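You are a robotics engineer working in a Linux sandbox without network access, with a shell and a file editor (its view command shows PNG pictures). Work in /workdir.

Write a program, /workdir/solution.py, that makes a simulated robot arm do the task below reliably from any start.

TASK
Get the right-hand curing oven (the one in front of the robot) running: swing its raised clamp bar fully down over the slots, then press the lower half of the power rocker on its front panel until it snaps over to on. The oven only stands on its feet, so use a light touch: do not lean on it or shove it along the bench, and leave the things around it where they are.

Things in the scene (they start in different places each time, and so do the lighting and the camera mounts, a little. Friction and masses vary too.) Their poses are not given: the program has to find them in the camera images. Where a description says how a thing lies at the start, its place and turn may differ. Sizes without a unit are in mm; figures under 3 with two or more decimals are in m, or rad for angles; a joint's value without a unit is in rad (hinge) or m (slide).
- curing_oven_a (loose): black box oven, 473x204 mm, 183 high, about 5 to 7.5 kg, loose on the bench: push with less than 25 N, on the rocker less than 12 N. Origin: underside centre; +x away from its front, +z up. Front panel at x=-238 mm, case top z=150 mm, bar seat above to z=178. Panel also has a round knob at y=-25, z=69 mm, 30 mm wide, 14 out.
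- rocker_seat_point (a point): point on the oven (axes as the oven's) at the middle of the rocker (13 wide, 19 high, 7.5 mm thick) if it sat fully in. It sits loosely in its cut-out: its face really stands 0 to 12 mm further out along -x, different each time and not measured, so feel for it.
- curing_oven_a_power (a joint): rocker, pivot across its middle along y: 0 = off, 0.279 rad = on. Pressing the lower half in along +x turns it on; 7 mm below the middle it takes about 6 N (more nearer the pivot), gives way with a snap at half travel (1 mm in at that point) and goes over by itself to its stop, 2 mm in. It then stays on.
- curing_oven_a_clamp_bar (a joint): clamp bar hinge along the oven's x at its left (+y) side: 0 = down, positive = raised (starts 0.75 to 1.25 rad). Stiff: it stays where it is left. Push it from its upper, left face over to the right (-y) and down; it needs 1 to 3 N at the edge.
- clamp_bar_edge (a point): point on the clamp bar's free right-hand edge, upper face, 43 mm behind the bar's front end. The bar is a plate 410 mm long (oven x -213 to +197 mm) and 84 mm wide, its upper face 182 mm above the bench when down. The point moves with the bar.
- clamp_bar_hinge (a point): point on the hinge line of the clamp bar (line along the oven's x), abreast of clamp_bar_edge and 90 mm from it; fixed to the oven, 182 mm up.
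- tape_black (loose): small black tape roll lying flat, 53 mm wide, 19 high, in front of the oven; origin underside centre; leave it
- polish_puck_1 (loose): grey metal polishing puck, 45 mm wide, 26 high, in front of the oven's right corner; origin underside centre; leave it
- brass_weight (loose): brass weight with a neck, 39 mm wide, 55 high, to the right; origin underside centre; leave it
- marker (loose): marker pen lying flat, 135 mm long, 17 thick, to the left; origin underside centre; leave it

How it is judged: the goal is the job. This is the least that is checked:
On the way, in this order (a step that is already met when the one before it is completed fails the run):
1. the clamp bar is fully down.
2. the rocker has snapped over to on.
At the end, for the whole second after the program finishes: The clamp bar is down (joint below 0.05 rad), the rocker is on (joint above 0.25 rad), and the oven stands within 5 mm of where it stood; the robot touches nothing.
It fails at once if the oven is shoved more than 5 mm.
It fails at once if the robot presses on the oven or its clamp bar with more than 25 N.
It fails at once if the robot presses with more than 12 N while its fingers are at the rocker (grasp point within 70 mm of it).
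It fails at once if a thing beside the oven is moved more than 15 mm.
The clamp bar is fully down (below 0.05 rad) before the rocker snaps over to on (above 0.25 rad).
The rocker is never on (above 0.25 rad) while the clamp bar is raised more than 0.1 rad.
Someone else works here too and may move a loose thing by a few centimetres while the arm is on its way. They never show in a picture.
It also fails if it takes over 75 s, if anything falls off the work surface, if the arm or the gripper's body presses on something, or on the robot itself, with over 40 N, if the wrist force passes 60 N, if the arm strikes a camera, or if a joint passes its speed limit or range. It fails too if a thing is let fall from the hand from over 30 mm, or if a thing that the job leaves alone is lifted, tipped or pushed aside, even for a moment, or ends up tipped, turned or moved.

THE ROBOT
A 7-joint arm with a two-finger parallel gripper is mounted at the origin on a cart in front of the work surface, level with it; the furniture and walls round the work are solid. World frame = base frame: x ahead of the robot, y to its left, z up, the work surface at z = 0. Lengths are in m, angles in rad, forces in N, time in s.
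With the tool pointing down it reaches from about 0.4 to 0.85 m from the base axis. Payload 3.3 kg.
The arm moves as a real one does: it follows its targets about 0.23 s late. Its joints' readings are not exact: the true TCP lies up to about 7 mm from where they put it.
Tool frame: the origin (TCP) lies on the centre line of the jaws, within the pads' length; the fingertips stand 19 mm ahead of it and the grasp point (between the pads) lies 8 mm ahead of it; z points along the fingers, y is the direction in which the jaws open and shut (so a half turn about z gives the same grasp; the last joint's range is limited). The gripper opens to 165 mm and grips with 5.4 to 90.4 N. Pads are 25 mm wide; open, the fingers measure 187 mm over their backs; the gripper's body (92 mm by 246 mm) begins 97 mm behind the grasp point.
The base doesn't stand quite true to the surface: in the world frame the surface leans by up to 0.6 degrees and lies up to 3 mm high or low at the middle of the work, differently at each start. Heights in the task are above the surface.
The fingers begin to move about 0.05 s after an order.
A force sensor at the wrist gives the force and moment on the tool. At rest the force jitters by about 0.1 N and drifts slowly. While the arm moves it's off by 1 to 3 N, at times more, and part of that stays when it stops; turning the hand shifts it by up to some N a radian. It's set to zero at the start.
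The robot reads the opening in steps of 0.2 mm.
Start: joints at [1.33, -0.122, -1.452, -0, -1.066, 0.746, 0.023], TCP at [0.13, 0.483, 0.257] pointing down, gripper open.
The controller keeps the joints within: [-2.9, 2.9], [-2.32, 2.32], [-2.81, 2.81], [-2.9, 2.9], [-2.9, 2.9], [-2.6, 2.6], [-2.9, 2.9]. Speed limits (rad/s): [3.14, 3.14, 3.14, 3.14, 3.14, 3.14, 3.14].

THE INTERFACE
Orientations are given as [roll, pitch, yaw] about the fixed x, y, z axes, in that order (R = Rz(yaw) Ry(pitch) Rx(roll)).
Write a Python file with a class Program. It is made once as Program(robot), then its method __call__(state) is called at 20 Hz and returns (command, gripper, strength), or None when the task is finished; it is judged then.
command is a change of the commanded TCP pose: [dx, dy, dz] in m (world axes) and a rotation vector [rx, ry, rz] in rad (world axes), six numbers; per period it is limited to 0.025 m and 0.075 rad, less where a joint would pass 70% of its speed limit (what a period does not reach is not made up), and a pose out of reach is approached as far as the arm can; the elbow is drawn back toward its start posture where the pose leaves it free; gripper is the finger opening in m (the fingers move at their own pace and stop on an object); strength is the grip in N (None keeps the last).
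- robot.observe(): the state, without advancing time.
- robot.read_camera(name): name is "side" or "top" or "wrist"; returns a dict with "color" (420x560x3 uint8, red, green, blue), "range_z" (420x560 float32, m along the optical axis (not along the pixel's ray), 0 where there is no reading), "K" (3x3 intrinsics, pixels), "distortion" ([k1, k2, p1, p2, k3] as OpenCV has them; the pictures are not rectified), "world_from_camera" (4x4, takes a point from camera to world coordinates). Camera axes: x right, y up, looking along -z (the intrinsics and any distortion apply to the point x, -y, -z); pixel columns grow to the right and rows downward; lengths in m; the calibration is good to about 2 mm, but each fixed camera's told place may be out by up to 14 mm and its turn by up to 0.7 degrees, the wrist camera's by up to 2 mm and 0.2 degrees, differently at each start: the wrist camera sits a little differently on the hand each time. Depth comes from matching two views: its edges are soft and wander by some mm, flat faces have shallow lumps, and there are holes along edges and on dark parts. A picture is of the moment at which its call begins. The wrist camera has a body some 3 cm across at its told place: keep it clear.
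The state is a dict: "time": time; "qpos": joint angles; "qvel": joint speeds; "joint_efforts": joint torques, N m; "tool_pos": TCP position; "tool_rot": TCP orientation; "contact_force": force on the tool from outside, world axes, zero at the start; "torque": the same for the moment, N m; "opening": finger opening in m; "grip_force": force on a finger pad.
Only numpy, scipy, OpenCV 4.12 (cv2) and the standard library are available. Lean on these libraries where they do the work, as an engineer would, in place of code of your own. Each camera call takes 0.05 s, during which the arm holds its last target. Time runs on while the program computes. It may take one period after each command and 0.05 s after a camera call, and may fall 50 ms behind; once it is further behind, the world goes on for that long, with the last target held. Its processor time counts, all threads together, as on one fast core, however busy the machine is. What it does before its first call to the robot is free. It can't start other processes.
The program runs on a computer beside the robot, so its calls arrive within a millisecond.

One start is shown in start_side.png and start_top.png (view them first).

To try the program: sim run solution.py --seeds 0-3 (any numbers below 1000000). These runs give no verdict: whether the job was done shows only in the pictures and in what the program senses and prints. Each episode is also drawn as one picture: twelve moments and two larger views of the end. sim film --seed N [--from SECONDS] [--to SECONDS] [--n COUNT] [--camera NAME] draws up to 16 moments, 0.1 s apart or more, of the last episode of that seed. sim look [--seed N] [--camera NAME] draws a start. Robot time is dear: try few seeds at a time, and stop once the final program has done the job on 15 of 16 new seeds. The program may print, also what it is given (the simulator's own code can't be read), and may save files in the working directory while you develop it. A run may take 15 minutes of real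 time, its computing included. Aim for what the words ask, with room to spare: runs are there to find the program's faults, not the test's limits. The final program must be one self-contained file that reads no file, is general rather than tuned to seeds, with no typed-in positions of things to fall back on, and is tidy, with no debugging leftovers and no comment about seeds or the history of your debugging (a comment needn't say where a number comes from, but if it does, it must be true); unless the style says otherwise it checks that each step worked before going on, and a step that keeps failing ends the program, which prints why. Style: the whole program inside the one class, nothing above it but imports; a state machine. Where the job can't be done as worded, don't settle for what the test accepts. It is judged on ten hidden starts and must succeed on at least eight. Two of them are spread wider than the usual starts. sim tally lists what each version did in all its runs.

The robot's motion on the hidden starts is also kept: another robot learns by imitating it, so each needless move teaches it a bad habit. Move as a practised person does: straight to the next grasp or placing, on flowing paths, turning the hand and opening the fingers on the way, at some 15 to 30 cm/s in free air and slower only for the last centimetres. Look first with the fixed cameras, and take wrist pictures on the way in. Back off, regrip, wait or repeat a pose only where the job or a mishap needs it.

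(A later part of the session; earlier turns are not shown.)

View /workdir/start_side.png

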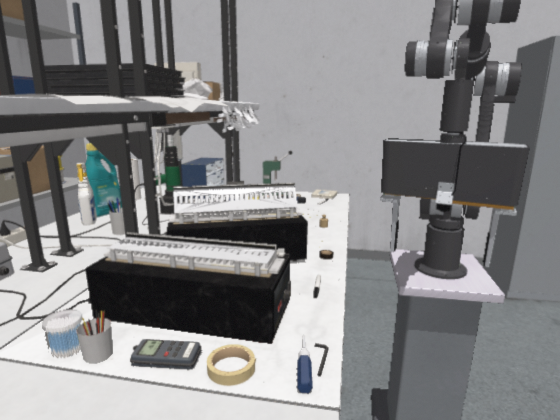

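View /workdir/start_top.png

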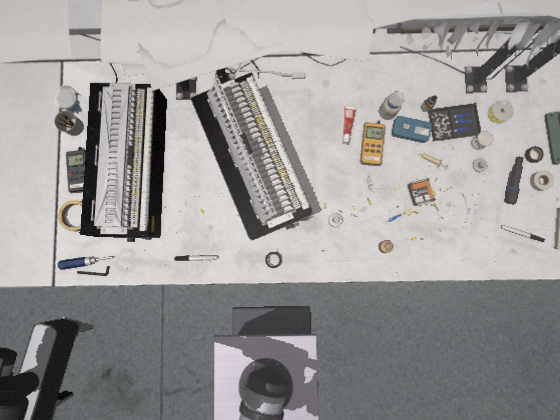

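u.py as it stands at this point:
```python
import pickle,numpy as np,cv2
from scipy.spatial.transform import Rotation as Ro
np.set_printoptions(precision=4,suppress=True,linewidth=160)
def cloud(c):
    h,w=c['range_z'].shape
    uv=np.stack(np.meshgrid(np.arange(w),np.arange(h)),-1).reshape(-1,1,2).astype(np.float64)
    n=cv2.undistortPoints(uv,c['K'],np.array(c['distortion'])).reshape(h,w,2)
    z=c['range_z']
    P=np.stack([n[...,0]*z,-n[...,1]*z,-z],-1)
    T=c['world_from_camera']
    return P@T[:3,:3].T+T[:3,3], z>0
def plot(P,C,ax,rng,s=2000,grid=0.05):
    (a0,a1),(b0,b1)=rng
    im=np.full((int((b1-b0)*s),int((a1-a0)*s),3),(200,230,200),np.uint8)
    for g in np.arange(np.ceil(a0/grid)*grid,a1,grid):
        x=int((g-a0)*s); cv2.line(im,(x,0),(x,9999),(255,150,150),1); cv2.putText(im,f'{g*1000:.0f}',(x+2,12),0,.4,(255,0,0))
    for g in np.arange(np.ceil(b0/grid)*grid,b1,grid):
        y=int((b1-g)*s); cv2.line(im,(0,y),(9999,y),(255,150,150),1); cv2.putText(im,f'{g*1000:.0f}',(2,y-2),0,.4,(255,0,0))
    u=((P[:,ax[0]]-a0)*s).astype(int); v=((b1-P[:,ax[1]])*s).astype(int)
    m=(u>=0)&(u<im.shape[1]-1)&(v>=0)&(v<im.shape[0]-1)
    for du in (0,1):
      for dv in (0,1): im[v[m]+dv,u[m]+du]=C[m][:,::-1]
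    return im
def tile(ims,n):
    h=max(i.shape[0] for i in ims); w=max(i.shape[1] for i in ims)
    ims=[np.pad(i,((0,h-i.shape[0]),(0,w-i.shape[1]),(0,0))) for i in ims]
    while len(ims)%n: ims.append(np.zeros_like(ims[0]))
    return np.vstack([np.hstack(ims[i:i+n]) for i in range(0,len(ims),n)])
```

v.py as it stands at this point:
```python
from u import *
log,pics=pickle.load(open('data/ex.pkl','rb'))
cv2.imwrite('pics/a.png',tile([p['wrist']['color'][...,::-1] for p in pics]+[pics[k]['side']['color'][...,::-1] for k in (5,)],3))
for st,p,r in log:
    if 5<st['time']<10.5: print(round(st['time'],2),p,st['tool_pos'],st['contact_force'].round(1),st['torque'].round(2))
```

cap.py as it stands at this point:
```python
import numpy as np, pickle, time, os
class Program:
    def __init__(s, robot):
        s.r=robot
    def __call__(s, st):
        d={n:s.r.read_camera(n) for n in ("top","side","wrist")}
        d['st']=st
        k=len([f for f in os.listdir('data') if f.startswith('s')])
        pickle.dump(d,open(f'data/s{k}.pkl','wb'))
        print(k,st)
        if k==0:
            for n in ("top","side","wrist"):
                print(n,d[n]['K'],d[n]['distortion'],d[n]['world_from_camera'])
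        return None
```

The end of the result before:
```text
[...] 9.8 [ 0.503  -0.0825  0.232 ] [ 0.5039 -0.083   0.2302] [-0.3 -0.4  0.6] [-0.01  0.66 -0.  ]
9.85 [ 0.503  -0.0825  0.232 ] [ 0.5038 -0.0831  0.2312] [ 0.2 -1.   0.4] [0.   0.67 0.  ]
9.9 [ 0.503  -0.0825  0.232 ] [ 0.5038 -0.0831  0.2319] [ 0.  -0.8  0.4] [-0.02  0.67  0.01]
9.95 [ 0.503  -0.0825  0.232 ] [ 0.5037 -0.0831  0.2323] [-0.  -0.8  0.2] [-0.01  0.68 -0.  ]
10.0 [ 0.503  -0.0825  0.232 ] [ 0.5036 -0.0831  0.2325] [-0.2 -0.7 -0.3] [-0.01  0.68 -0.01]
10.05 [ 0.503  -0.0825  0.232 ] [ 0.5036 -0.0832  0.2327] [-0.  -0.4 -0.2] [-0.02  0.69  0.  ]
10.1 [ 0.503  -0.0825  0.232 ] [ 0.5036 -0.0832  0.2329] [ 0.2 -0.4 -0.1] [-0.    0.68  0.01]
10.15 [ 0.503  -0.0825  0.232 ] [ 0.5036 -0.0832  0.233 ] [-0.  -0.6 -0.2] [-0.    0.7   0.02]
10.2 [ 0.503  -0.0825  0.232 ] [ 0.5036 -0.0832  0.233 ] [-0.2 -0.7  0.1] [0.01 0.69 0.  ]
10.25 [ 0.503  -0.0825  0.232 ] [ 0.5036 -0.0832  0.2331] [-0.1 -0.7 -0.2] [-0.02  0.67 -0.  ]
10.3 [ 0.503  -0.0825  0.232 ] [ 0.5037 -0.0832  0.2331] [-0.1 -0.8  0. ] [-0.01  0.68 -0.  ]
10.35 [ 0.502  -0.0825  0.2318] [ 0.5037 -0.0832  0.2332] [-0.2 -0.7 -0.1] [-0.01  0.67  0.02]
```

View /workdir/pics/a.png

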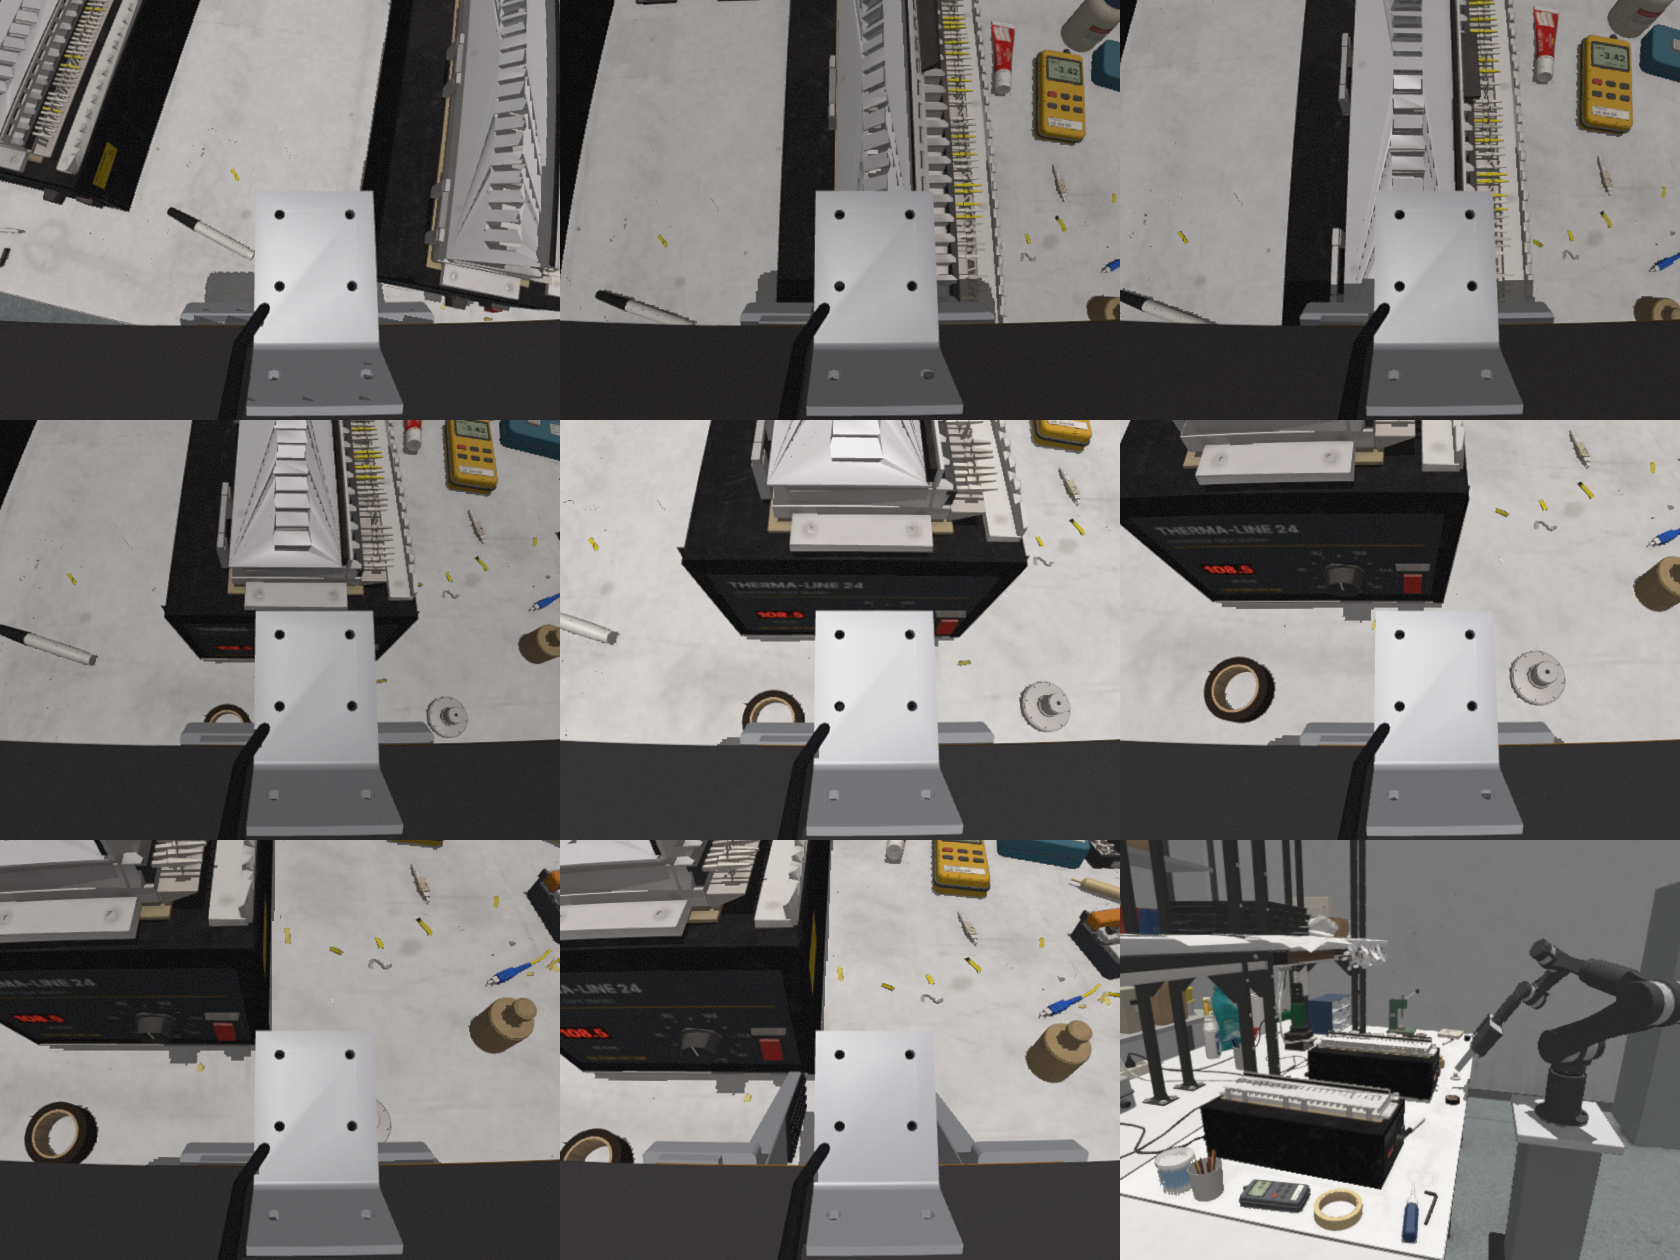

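```bash
cd /workdir; cat > v.py <<'E'
from u import *
log,pics=pickle.load(open('data/ex.pkl','rb'))
ims=[]
for p in pics[4:8]:
    c=p['wrist'];P,m=cloud(c);C=c['color']
    ci=C.astype(int);red=(ci[...,0]>2*ci[...,1])&(ci[...,0]>50)&(P[...,1]<-.12)&(P[...,0]<.45)&(P[...,0]>.4)
    v,u=np.nonzero(red);u0,v0=int(np.median(u)),int(np.median(v))
    print(np.percentile(P[red&m],[5,50,95],axis=0),C[red].mean(0))
    C=(255*(C/255.)**.6).astype(np.uint8)
    ims.append(cv2.resize(C[v0-30:v0+30,u0-30:u0+30,::-1],None,fx=8,fy=8,interpolation=cv2.INTER_NEAREST))
    Q=P[m];C=C[m]
    k=(Q[:,2]<.11)&(Q[:,2]>.02)&(Q[:,0]>.4)&(Q[:,0]<.45)&(Q[:,1]<-.14)&(Q[:,1]>-.175)
    k2=(Q[:,2]<.11)&(Q[:,2]>.02)&(Q[:,0]>.4)&(Q[:,0]<.45)
    ims+=[plot(Q[k],C[k],(0,2),((.39,.47),(.02,.10)),6000,.01),plot(Q[k2],C[k2],(1,2),((-.19,-.11),(.02,.10)),6000,.01),plot(Q[k2],C[k2],(1,0),((-.19,-.11),(.39,.47)),6000,.01)]
cv2.imwrite('pics/a.png',tile(ims,4))
E
python3 v.py
```

View /workdir/pics/a.png

```text
[[ 0.4229 -0.1588  0.0537]
 [ 0.4243 -0.1525  0.0672]
 [ 0.4255 -0.1469  0.0759]] [89.5528 27.4322 23.7236]
[[ 0.4224 -0.1594  0.0538]
 [ 0.4238 -0.1537  0.0681]
 [ 0.4257 -0.148   0.0759]] [87.6431 25.5901 22.1908]
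[[ 0.4222 -0.1594  0.0551]
 [ 0.4241 -0.1538  0.0668]
 [ 0.4258 -0.1478  0.0749]] [75.9609 22.1815 19.4804]
[[ 0.4216 -0.1603  0.0562]
 [ 0.4233 -0.1546  0.067 ]
 [ 0.4249 -0.1486  0.075 ]] [89.8907 26.8825 24.1721]
```

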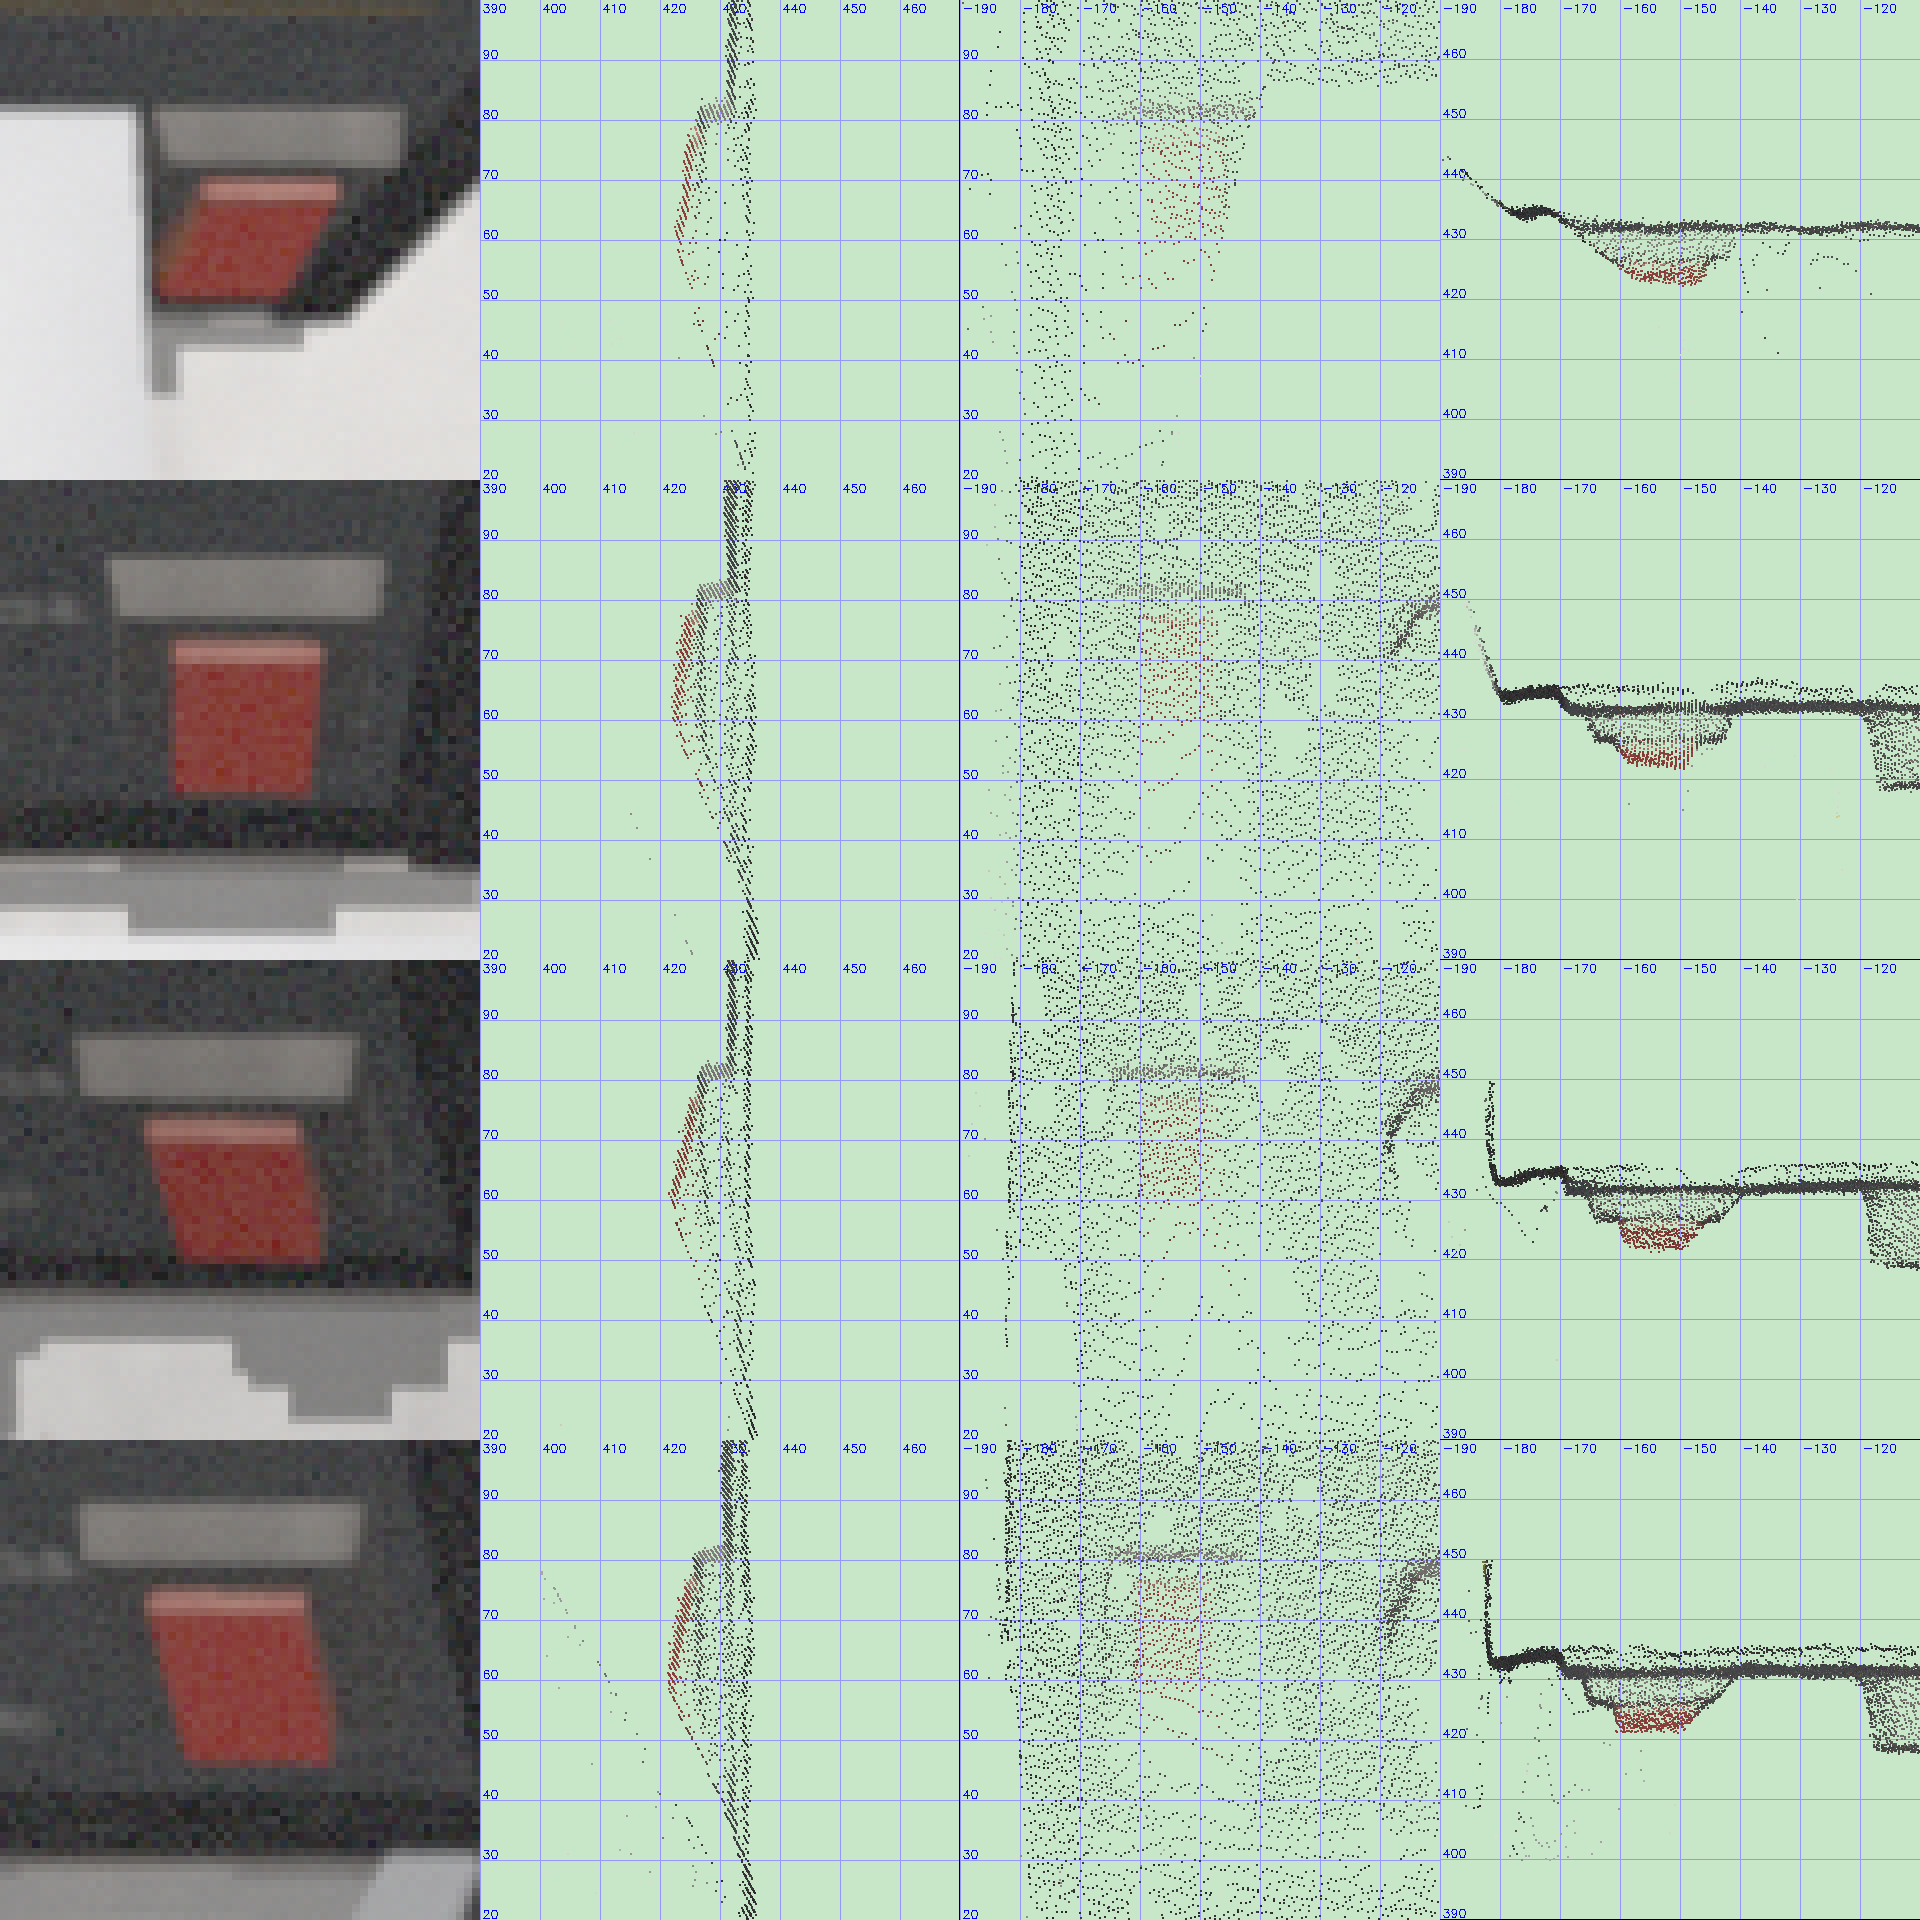

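```bash
cd /workdir; cat > v.py <<'E'
from u import *
log,pics=pickle.load(open('data/ex.pkl','rb'))
T=np.array([l[0]['time'] for l in log]);Pc=np.array([l[1] for l in log]);Pm=np.array([l[0]['tool_pos'] for l in log])
t=np.arange(0,T[-1],.05);idx=np.searchsorted(T,t+1e-6)-1;C=Pc[idx];ok=np.abs(T[idx]-t)<1e-3;M=Pm[idx]
N=12
X=np.stack([np.roll(C,k,0) for k in range(N)],-1)[N:][ok[N:]];Y=M[N:][ok[N:]]
A=(X[...,1:]-X[...,:1]).reshape(-1,N-1);b=(Y-X[...,0]).ravel()
from scipy.optimize import nnls
w=nnls(A,b)[0];print(w,w.sum(),(A@w-b).std())
for k in (4,5,6): e=Y-X[...,k];print(k,e.std(0),np.abs(e).max(0))
e=(b-A@w).reshape(-1,3);tt=t[N:][ok[N:]]
for i in range(0,len(e),8):print(round(tt[i],2),(e[i]*1000).round(1))
d=pickle.load(open('data/s0.pkl','rb'))
P,m=cloud(d['side']);Q=P[m];Cc=d['side']['color'][m];k=Q[:,2]>.05
cv2.imwrite('pics/a.png',plot(Q[k],Cc[k],(0,1),((-1.3,1.3),(-1.8,1)),400,.2))
E
python3 v.py
```

View /workdir/pics/a.png

```text
[0.0413 0.     0.2524 0.0786 0.3441 0.2371 0.0042 0.     0.     0.     0.0917] 1.0493402109111103 0.0011761997690184908
4 [0.0041 0.0045 0.002 ] [0.0122 0.0173 0.0084]
5 [0.0014 0.0013 0.0012] [0.0046 0.0048 0.0047]
6 [0.0025 0.0025 0.0015] [0.0083 0.01   0.0042]
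0.6 [ 0.6 -0.2  2. ]
1.0 [ 0.6 -0.8  2.6]
1.4 [0.5 0.5 2.4]
1.8 [-0.6 -1.6  1.2]
2.2 [-2.3 -1.7  0.8]
2.6 [-0.1 -0.5  1.8]
3.15 [ 0.6 -0.   1.4]
3.55 [ 1.2 -0.   1.1]
3.95 [-0.3  0.8 -2. ]
4.35 [-0.8 -0.1 -0.8]
4.75 [0.6 0.  1.3]
5.3 [ 1.1 -0.1  1.6]
5.7 [ 1.2 -0.2  2.6]
6.1 [1.  0.1 1.8]
6.5 [1.  0.  1.4]
6.9 [ 1.  -0.1  1.3]
7.3 [ 1.  -0.5  1.5]
7.7 [ 1.  -0.7  1.4]
8.1 [ 1.  -0.8  1.3]
8.5 [ 1.  -0.8  1.5]
8.9 [ 1.1 -0.9  3.3]
9.3 [ 1.1 -0.9  2.2]
9.7 [ 0.8 -0.4  0.2]
10.1 [ 0.6 -0.7  0.9]
10.65 [ 1.1 -0.4  1.4]
11.05 [-0.1 -0.4  2.9]
11.45 [-0.7 -2.3  3.1]
11.85 [ 0.5 -1.7  2.3]
12.4 [ 0.7 -0.3  1.4]
12.8 [ 0.9 -0.5  0.7]
13.2 [ 0.3 -0.   1.1]
13.6 [ 1.  -0.6  1.9]
14.0 [ 1.  -0.5  1.5]
14.55 [ 1.4 -0.3  2.4]
14.95 [ 1.1 -0.4  2.6]
15.35 [ 0.7 -0.8  2.4]
15.75 [0.6 0.1 0.4]
16.3 [ 0.7 -0.1  1.1]
16.7 [ 1.3 -0.1  1.1]
17.1 [ 0.2 -0.7  1.3]
17.5 [ 0.2 -0.8  1.3]
18.05 [ 1.  -0.3  1.5]
18.45 [ 1.7 -0.5  2.1]
18.85 [ 0.2 -1.7  1.6]
19.25 [ 0.7 -0.5  1.9]
```

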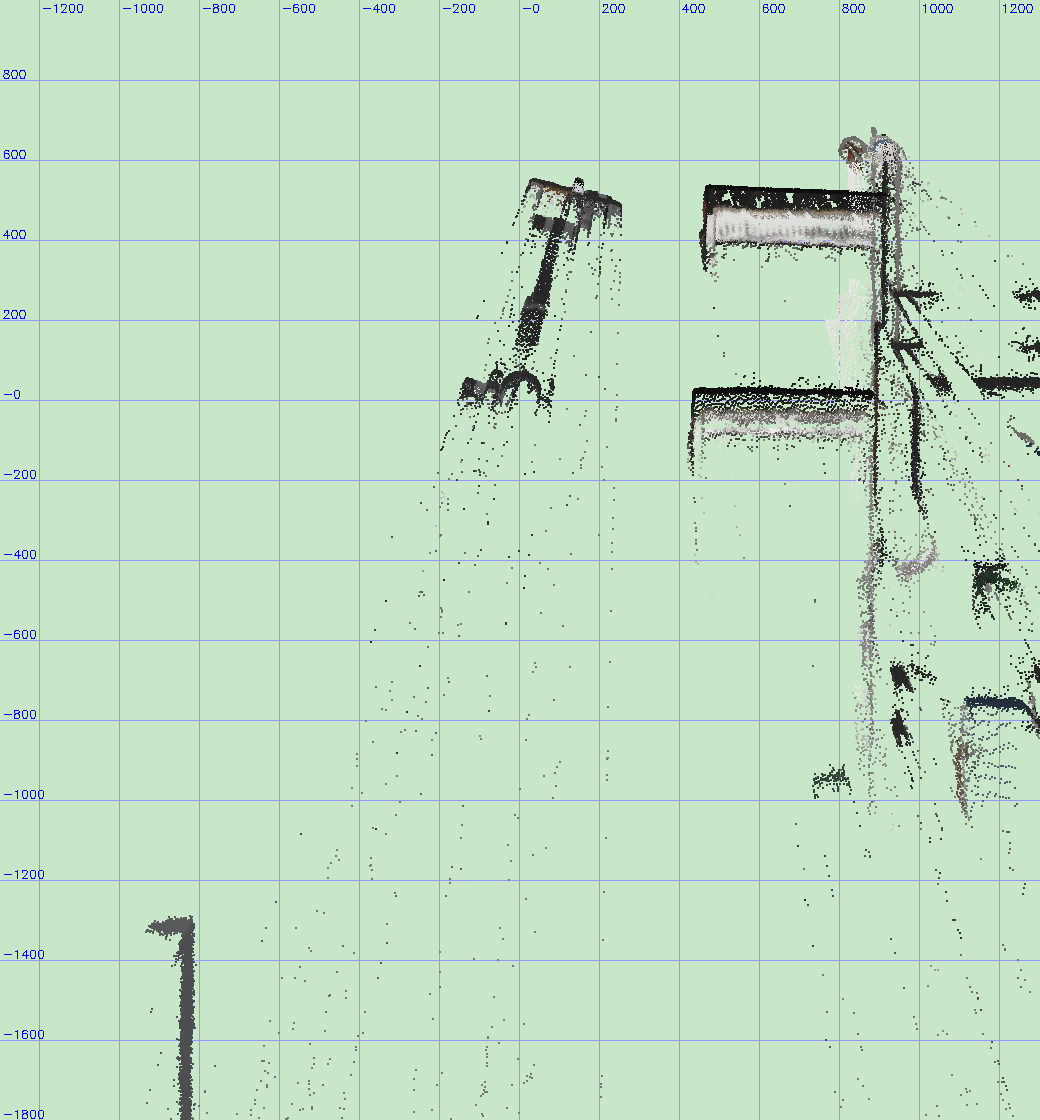

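```bash
cd /workdir; cat > solution.py <<'E'
import cv2
import numpy as np
from scipy.interpolate import BSpline
from scipy.optimize import least_squares
from scipy.spatial.transform import Rotation


class Program:
    """Lowers the curing oven's clamp bar, then presses its power rocker on.

    Both are done with the shut fingertips, the hand leaning toward the oven.
    States: locate -> reach_bar -> swing_bar -> seat_bar -> reach_rocker ->
    press_rocker -> withdraw. Paths are laid out in the oven's frame, so they
    follow the oven as the wrist pictures correct its pose on the way in.
    """

    # The oven, in its own frame (m).
    FRONT, BACK, HALF_WIDTH, CASE_TOP = -0.238, 0.235, 0.102, 0.150
    HINGE_Y, HINGE_Z, BAR_FRONT = 0.050, 0.182, -0.213
    PUSH_X, PUSH_RADIUS = -0.165, 0.062
    SWITCH_AREA = np.array([-0.250, -0.072, 0.062])  # where the camera is taken to look
    PRESS_BELOW_MIDDLE = 0.0075

    # The hand's attitude in the oven's frame, and the two fingertip edges that do the
    # work, from the TCP: the heel is the lowest one, the toe the one nearest the oven.
    HAND = Rotation.from_euler("y", np.pi - 0.55)
    HEEL = HAND.apply([0.0125, -0.008, 0.019])
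    TOE = HAND.apply([-0.0125, 0.0, 0.019])
    GRIP = 20.0

    # Motion (s, m/s, m/s^2).
    PERIOD, LAG, PICTURE_INTERVAL = 0.05, 0.25, 0.2
    TRAVEL_SPEED, TRANSFER_SPEED, SWING_SPEED, CREEP_SPEED = 0.28, 0.20, 0.09, 0.008
    ACCELERATION = 0.5

    # Forces (N).
    BAR_SEATED, BAR_BLOCKED, ROCKER_LIMIT = 6.0, 12.0, 9.5
    MAX_TRIES = 3

    def __init__(self, robot):
        self.robot = robot
        self.rays = {}
        self.tries = {}
        self.mode = self.locate
        self.entered = None
        self.history = []
        self.bias = np.zeros(6)
        self.speed = 0.0
        self.pictured = -1.0
        self.rocker = None

    def __call__(self, state):
        self.sense(state)
        self.mode()
        if self.mode is None:
            return None
        return self.command(), 0.0, self.GRIP

    # ------------------------------------------------------------------ states

    def enter(self, mode):
        self.mode, self.entered = mode, self.time
        self.origin, self.origin_rot, self.progress = self.goal.copy(), self.goal_rot, 0.0

    def fail(self, why):
        print("Stopped:", why)
        self.mode = None

    def locate(self):
        found = self.find_oven(self.cloud(self.robot.read_camera("top"), 2))
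        if found is None:
            return self.fail("no oven")
        self.seen = found
        self.oven = found.copy()
        self.enter(self.reach_bar)

    def reach_bar(self):
        if self.picture_due() and np.linalg.norm(self.pos - self.to_world(self.on_arc(1.0))) < 0.35:
            self.look_at_oven()
        angle = self.oven[4] + 0.3
        entry = self.on_arc(angle)
        lead = entry + 0.08 * np.array([0.0, np.sin(angle), np.cos(angle)])
        left = self.follow([lead, entry], self.TRAVEL_SPEED, self.SWING_SPEED)
        share = min(self.progress / 0.6, 1.0)
        turn = (self.hand_rot() * self.origin_rot.inv()).as_rotvec()
        self.goal_rot = Rotation.from_rotvec(turn * share**2 * (3 - 2 * share)) * self.origin_rot
        if left == 0:
            self.angle = angle
            self.enter(self.swing_bar)

    def swing_bar(self):
        last = 0.003 / self.PUSH_RADIUS
        step = self.pace((self.angle - last) * self.PUSH_RADIUS, self.SWING_SPEED, self.CREEP_SPEED)
        self.angle = max(self.angle - step / self.PUSH_RADIUS, last)
        self.goal, self.goal_rot = self.to_world(self.on_arc(self.angle)), self.hand_rot()
        if self.angle == last:
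            self.enter(self.seat_bar)

    def seat_bar(self):
        self.goal = self.goal - [0.0, 0.0, self.CREEP_SPEED * self.dt]
        height = (self.to_oven(self.pos) + self.HEEL)[2] - self.HINGE_Z
        if self.force[2] > self.BAR_SEATED and height < 0.004:
            self.speed = 0.0
            self.enter(self.reach_rocker)
        elif self.force[2] > self.BAR_BLOCKED or height < -0.01:
            self.fail("bar")

    def reach_rocker(self):
        if self.picture_due() and self.to_oven(self.pos)[0] < self.FRONT - 0.02:
            self.look_at_rocker()
        if self.rocker is None:
            spot = self.SWITCH_AREA - [0.02, 0, 0]
        else:
            spot = self.rocker - [0.005, 0, 0]
        self.spot = self.spot + (spot - self.spot) * min(self.dt / 0.1, 1) if self.progress else spot
        area, start = self.SWITCH_AREA - self.TOE, self.to_oven(self.origin)
        end = self.spot - self.TOE
        left = self.follow([start + [0, 0, 0.045], [area[0] - 0.06, area[1] + 0.02, start[2] + 0.04],
                            area + [-0.09, 0, 0.03], end + [-0.04, 0, 0], end],
                           self.TRANSFER_SPEED, self.CREEP_SPEED, 0.15)
        self.goal_rot = self.hand_rot()
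        if left == 0:
            if self.rocker is None:
                return self.fail("no rocker")
            self.depth, self.peak, self.readings = -0.005, 0.0, []
            self.enter(self.press_rocker)

    def press_rocker(self):
        self.readings.append(self.force)
        push = -self.oven_rot().inv().apply(self.force - np.mean(self.readings[:8], axis=0))[0]
        self.peak = max(self.peak, push)
        self.depth += self.dt * np.clip((self.ROCKER_LIMIT - push) * 0.0006, 0, 0.005)
        self.goal = self.to_world(self.rocker + [self.depth, 0, 0] - self.TOE)
        if self.peak > 3.5 and push < self.peak - 2 or self.time - self.entered > 5:
            self.speed = 0.0
            self.enter(self.withdraw)

    def withdraw(self):
        start = self.to_oven(self.origin)
        if self.follow([start + [-0.03, 0, 0], start + [-0.055, 0, 0.01]], 0.15, 0.0) == 0:
            self.enter(self.confirm)

    def confirm(self):
        if self.time - self.entered > self.LAG:
            self.look_at_rocker()
            self.mode = None

    # ------------------------------------------------------------------ motion

    def sense(self, state):
        self.time = state["time"]
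        self.pos = np.asarray(state["tool_pos"], float)
        self.rot = Rotation.from_euler("xyz", state["tool_rot"])
        self.force = np.asarray(state["contact_force"], float)
        if not self.history:
            self.goal, self.goal_rot = self.pos.copy(), self.rot
            self.sent, self.sent_rot = self.pos.copy(), self.rot
            self.clock = self.time
            self.history.append((self.time - 1.0, self.sent, self.sent_rot))
            self.seen = self.oven = np.zeros(5)
        # Time lost to a picture is made up over the next two periods.
        self.dt = float(np.clip(self.time - self.clock, self.PERIOD, 1.5 * self.PERIOD))
        self.clock = max(self.clock + self.dt, self.time - self.PERIOD)
        change = (self.seen - self.oven) * self.dt / 0.15
        self.oven = self.oven + change / max(np.linalg.norm(change[:2]) / (0.12 * self.dt), 1.0)
        if np.linalg.norm(self.force) < 2.5 and self.mode not in (self.swing_bar, self.seat_bar):
            _, pos, rot = next(h for h in reversed(self.history) if h[0] < self.time - self.LAG + 0.01)
            error = np.r_[self.pos - pos, (self.rot * rot.inv()).as_rotvec()]
            self.bias += (error - self.bias) * (0.15 if self.speed < 0.06 else 0.03)

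    def command(self):
        move = self.goal - self.bias[:3] - self.sent
        turn = (Rotation.from_rotvec(-self.bias[3:]) * self.goal_rot * self.sent_rot.inv()).as_rotvec()
        move /= max(np.linalg.norm(move) / 0.024, 1.0)
        turn /= max(np.linalg.norm(turn) / 0.07, 1.0)
        self.sent, self.sent_rot = self.sent + move, Rotation.from_rotvec(turn) * self.sent_rot
        self.history.append((self.robot.observe()["time"], self.sent, self.sent_rot))
        return np.r_[move, turn]

    def pace(self, left, top_speed, end_speed, braking=0.3):
        allowed = min(top_speed, np.sqrt(end_speed**2 + 2 * braking * max(left - self.speed * self.dt, 0)))
        self.speed = min(self.speed + self.ACCELERATION * self.dt, max(allowed, self.CREEP_SPEED))
        return self.speed * self.dt

    def follow(self, points, top_speed, end_speed, braking=0.3):
        points = np.vstack([self.origin, self.to_world(np.array(points, float))])
        degree = min(len(points) - 1, 3)
        knots = np.r_[np.zeros(degree), np.linspace(0, 1, len(points) - degree + 1), np.ones(degree)]
        curve = BSpline(knots, points, degree)
        ahead = np.linspace(self.progress, 1.0, 80)
        lengths = np.r_[0.0, np.cumsum(np.linalg.norm(np.diff(curve(ahead), axis=0), axis=1))]
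        step = self.pace(lengths[-1], top_speed, end_speed, braking)
        self.progress = float(np.interp(step, lengths, ahead))
        self.goal = curve(self.progress)
        return max(lengths[-1] - step, 0.0)

    def on_arc(self, angle):
        return np.array([self.PUSH_X, self.HINGE_Y - self.PUSH_RADIUS * np.cos(angle),
                         self.HINGE_Z + self.PUSH_RADIUS * np.sin(angle)]) - self.HEEL

    def oven_rot(self):
        return Rotation.from_euler("z", self.oven[3])

    def hand_rot(self):
        return self.oven_rot() * self.HAND

    def to_world(self, points):
        return self.oven_rot().apply(points) + self.oven[:3]

    def to_oven(self, points, pose=None):
        pose = self.oven if pose is None else pose
        c, s = np.cos(pose[3]), np.sin(pose[3])
        return (points - pose[:3]) @ np.array([[c, -s, 0], [s, c, 0], [0, 0, 1]])

    # -------------------------------------------------------------- perception

    def picture_due(self):
        return self.time - self.pictured > self.PICTURE_INTERVAL - 0.01

    def wrist_picture(self):
        self.pictured = self.time
        return self.robot.read_camera("wrist")

    def unproject(self, picture, rows, cols):
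        pixels = np.c_[cols, rows].astype(float).reshape(-1, 1, 2)
        x, y = cv2.undistortPoints(pixels, picture["K"], np.asarray(picture["distortion"])).reshape(-1, 2).T
        local = np.c_[x, -y, -np.ones_like(x)] * picture["range_z"][rows, cols][:, None]
        pose = picture["world_from_camera"]
        return local @ pose[:3, :3].T + pose[:3, 3]

    def cloud(self, picture, stride):
        depth = picture["range_z"]
        kernel = np.ones((3, 3), np.uint8)
        spread = cv2.dilate(depth, kernel) - cv2.erode(np.where(depth > 0, depth, np.float32(9)), kernel)
        good = (depth > 0.13) & (spread < 0.03 * depth)
        rows, cols = np.nonzero(good[::stride, ::stride])
        return self.unproject(picture, rows * stride, cols * stride)

    @staticmethod
    def clusters(points, cell):
        index = ((points[:, :2] - points[:, :2].min(axis=0)) / cell).astype(int)
        grid = np.zeros(index.max(axis=0) + 1, np.uint8)
        grid[index[:, 0], index[:, 1]] = 1
        count, labels = cv2.connectedComponents(grid)
        labels = labels[index[:, 0], index[:, 1]]
        return [points[labels == k] for k in range(1, count)]

    def find_oven(self, points):
        points = points[np.hypot(points[:, 0] - 0.6, points[:, 1]) < 0.5]
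        bench = np.median(points[np.abs(points[:, 2]) < 0.04, 2])
        height = points[:, 2] - bench
        raised = points[(height > 0.205) & (height < 0.30)]
        best = None
        for bar in self.clusters(raised, 0.012) if len(raised) else []:
            if len(bar) < 50:
                continue
            middle = bar[:, :2].mean(axis=0)
            axis = np.linalg.svd(bar[:, :2] - middle, full_matrices=False)[2][0]
            pose = np.r_[middle, bench, np.arctan(axis[1] / axis[0]), 1.0]
            local = self.to_oven(bar, pose)
            length, width = np.ptp(local[:, :2], axis=0)
            if 0.25 < length < 0.5 and width < 0.1 and (best is None or len(bar) > best[0]):
                shift = [local[:, 0].min() - self.BAR_FRONT, -0.015, 0.0]
                pose[:3] += Rotation.from_euler("z", pose[3]).apply(shift)
                best = len(bar), pose
        return None if best is None else self.fit_oven(points, best[1])

    def outline_distance(self, local):
        dx = np.abs(local[:, 0] - (self.FRONT + self.BACK) / 2) - (self.BACK - self.FRONT) / 2
        dy = np.abs(local[:, 1]) - self.HALF_WIDTH
        return np.hypot(np.maximum(dx, 0), np.maximum(dy, 0)) + np.minimum(np.maximum(dx, dy), 0)

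    def fit_oven(self, points, guess):
        local = self.to_oven(points, guess)
        near = (self.outline_distance(local) < 0.08) & (local[:, 0] < 0.1)
        local = local[near]
        solid = local[(local[:, 2] > 0.06) & (local[:, 2] < 0.29)]
        if len(solid) < 150:
            return None
        solid = max(self.clusters(solid, 0.012), key=lambda c: np.sum(self.outline_distance(c) < 0))
        groups = (solid[solid[:, 2] < 0.13], solid[solid[:, 2] > 0.14], local[local[:, 2] < 0.008])
        wall, top, bench = (g[::len(g) // 700 + 1] for g in groups)
        sample = np.vstack([wall, top, bench])
        counts = [len(wall), len(top), len(bench)]
        low, high = np.repeat([-1, 0, -1], counts), np.repeat([1, 1, 0], counts)
        slack = np.repeat([0, 0, 0.005], counts)
        pivot = np.array([self.FRONT, 0.0, 0.0])

        def moved(p, shift):
            return self.to_oven(p - pivot, [shift[0], shift[1], 0.0, shift[2]]) + pivot

        def misfit(shift):
            distance = self.outline_distance(moved(sample, shift)) + slack
            return np.r_[np.clip(distance, low, high), shift * [0.2, 0.2, 0.05]]

        shift = np.zeros(3)
        for loss, scale in (("soft_l1", 0.01), ("cauchy", 0.002)):
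            shift = least_squares(misfit, shift, loss=loss, f_scale=scale, x_scale=[1, 1, 5],
                                  ftol=1e-3, max_nfev=12).x
        pose = guess.copy()
        pose[3] += shift[2]
        pose[:3] += (Rotation.from_euler("z", guess[3]).apply(pivot + [shift[0], shift[1], 0.0])
                     - Rotation.from_euler("z", pose[3]).apply(pivot))
        x, y, z = moved(solid, shift).T
        lid = (y > 0.065) & (y < 0.095) & (x > self.FRONT + 0.005) & (x < -0.08) & (abs(z - self.CASE_TOP) < 0.02)
        if lid.sum() > 30:
            rise = np.median(z[lid]) - self.CASE_TOP
            pose[2] += rise
            z = z - rise
        across, up = self.HINGE_Y - y, z - self.HINGE_Z
        bar = (up > 0.022) & (np.hypot(across, up) < 0.072)
        if bar.sum() > 30:
            pose[4] = np.median(np.arctan2(up, across)[bar])
        return pose

    def look_at_oven(self):
        picture = self.wrist_picture()
        pose = self.fit_oven(self.cloud(picture, 4), self.seen)
        if pose is not None:
            self.seen = pose
        return picture

    def look_at_rocker(self):
        picture = self.look_at_oven()
        red, green, blue = picture["color"].astype(np.float32).transpose(2, 0, 1)
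        mask = (red > 1.8 * np.maximum(green, blue)) & (red > 30)
        count, labels, stats, _ = cv2.connectedComponentsWithStats(mask.astype(np.uint8))
        depth = picture["range_z"]
        for k in range(1, count):
            u, v, w, h, area = stats[k]
            around = depth[max(v - 3, 0):v + h + 3, max(u - 3, 0):u + w + 3]
            if area < 40 or np.any((around > 0) & (around < 0.13)):
                continue
            rows, cols = np.nonzero((labels[v:v + h, u:u + w] == k) & (depth[v:v + h, u:u + w] > 0))
            if len(rows) < 25:
                continue
            middle = np.median(self.to_oven(self.unproject(picture, rows + v, cols + u), self.seen), axis=0)
            if np.all(np.abs(middle - self.SWITCH_AREA) < 0.025):
                self.rocker = middle - [0.001, 0, self.PRESS_BELOW_MIDDLE - 0.001]
E
cat > devtail.py <<'E'


import pickle as _pk, time as _tm, os as _os
_Base = Program
class _Rob:
    def __init__(s, r, o): s.r, s.o = r, o
    def observe(s): return s.r.observe()
    def read_camera(s, n):
        p = s.r.read_camera(n); s.o._pics.append((n, s.o.time, s.o.mode.__name__, p, getattr(s.o,'seen',None))); return p
class Program(_Base):
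    def __init__(s, robot):
        s._pics, s._log, s._m = [], [], None
        super().__init__(_Rob(robot, s))
    def __call__(s, st):
        t0 = _tm.process_time(); n=len(s._pics)
        out = super().__call__(st)
        m = s.mode.__name__ if s.mode else 'end'
        s._log.append(dict(st=st, mode=m, goal=s.goal.copy(), sent=s.sent.copy(), oven=s.oven.copy(), seen=s.seen.copy(), bias=s.bias.copy(), rocker=None if s.rocker is None else s.rocker.copy(), cpu=_tm.process_time()-t0, pic=len(s._pics)>n))
        if m != s._m: print(f"{st['time']:.2f} {m}", end='; '); s._m = m
        if out is None:
            key = '%d' % (_tm.time()*1000 % 1e9)
            _pk.dump((s._log, s._pics), open(f'data/r{key}.pkl', 'wb')); print('\nLOG', key)
        return out
E
cat > t.py <<'E'
from u import *
from solution import Program
import time
p=Program(None)
for k in range(8):
    d=pickle.load(open(f'data/s{k}.pkl','rb'));t=time.process_time()
    print(p.find_oven(p.cloud(d['top'],2)),round(time.process_time()-t,3))
log,pics=pickle.load(open('data/ex.pkl','rb'))
g0=p.find_oven(p.cloud(pics[0]['top'],2)) 
g0=np.array([.67,-.081,0,0,1.])
rng=np.random.default_rng(0)
for q in pics:
    c=p.cloud(q['wrist'],4);out=[];t=time.process_time()
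    for i in range(12):
        out.append(p.fit_oven(c,g0+np.r_[rng.uniform(-.05,.05,2),rng.uniform(-.004,.004),rng.uniform(-.08,.08),0]))
    out=np.array([o for o in out if o is not None]);print(len(out),np.median(out,0),np.ptp(out,axis=0),round((time.process_time()-t)/12,3))
E
OMP_NUM_THREADS=1 OPENBLAS_NUM_THREADS=1 python3 t.py
```

```text
[ 0.6701 -0.0963  0.0054 -0.0052  0.8898] 0.018
[ 0.7026 -0.0664  0.0052  0.0858  1.1576] 0.014
[ 0.6999  0.0436 -0.006   0.2076  0.9816] 0.013
[0.6853 0.0294 0.0099 0.2028 1.206 ] 0.014
[ 0.7066  0.0889 -0.0101  0.2385  1.3384] 0.013
[ 0.677  -0.1359  0.0055  0.0434  1.3733] 0.014
[ 0.6865  0.0195 -0.0089  0.0693  1.4239] 0.013
[0.7011 0.1257 0.0045 0.1527 0.9105] 0.014
12 [ 0.6664 -0.0807 -0.0004 -0.0092  0.9028] [0.0009 0.0002 0.     0.0076 0.0077] 0.004
12 [ 0.6611 -0.0757  0.0009  0.0027  0.8671] [0.0877 0.0131 0.0007 0.1155 0.1468] 0.006
12 [ 0.6601 -0.081   0.0012 -0.0006  1.    ] [0.081  0.0122 0.0006 0.1467 0.    ] 0.005
12 [ 0.6705 -0.0861  0.0011  0.0017  1.    ] [0.0005 0.0128 0.0001 0.0094 0.    ] 0.005
12 [ 0.6702 -0.081   0.001  -0.0045  1.    ] [0.0002 0.013  0.0001 0.0042 0.    ] 0.006
12 [ 0.6702 -0.077   0.0001 -0.0054  1.    ] [0.0001 0.013  0.0001 0.0048 0.    ] 0.006
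12 [ 0.6702 -0.0823 -0.0007 -0.0037  1.    ] [0.0001 0.0089 0.0072 0.0027 0.    ] 0.006
12 [ 0.6697 -0.0802 -0.     -0.0045  1.    ] [0.0001 0.0067 0.0065 0.0034 0.    ] 0.006
```

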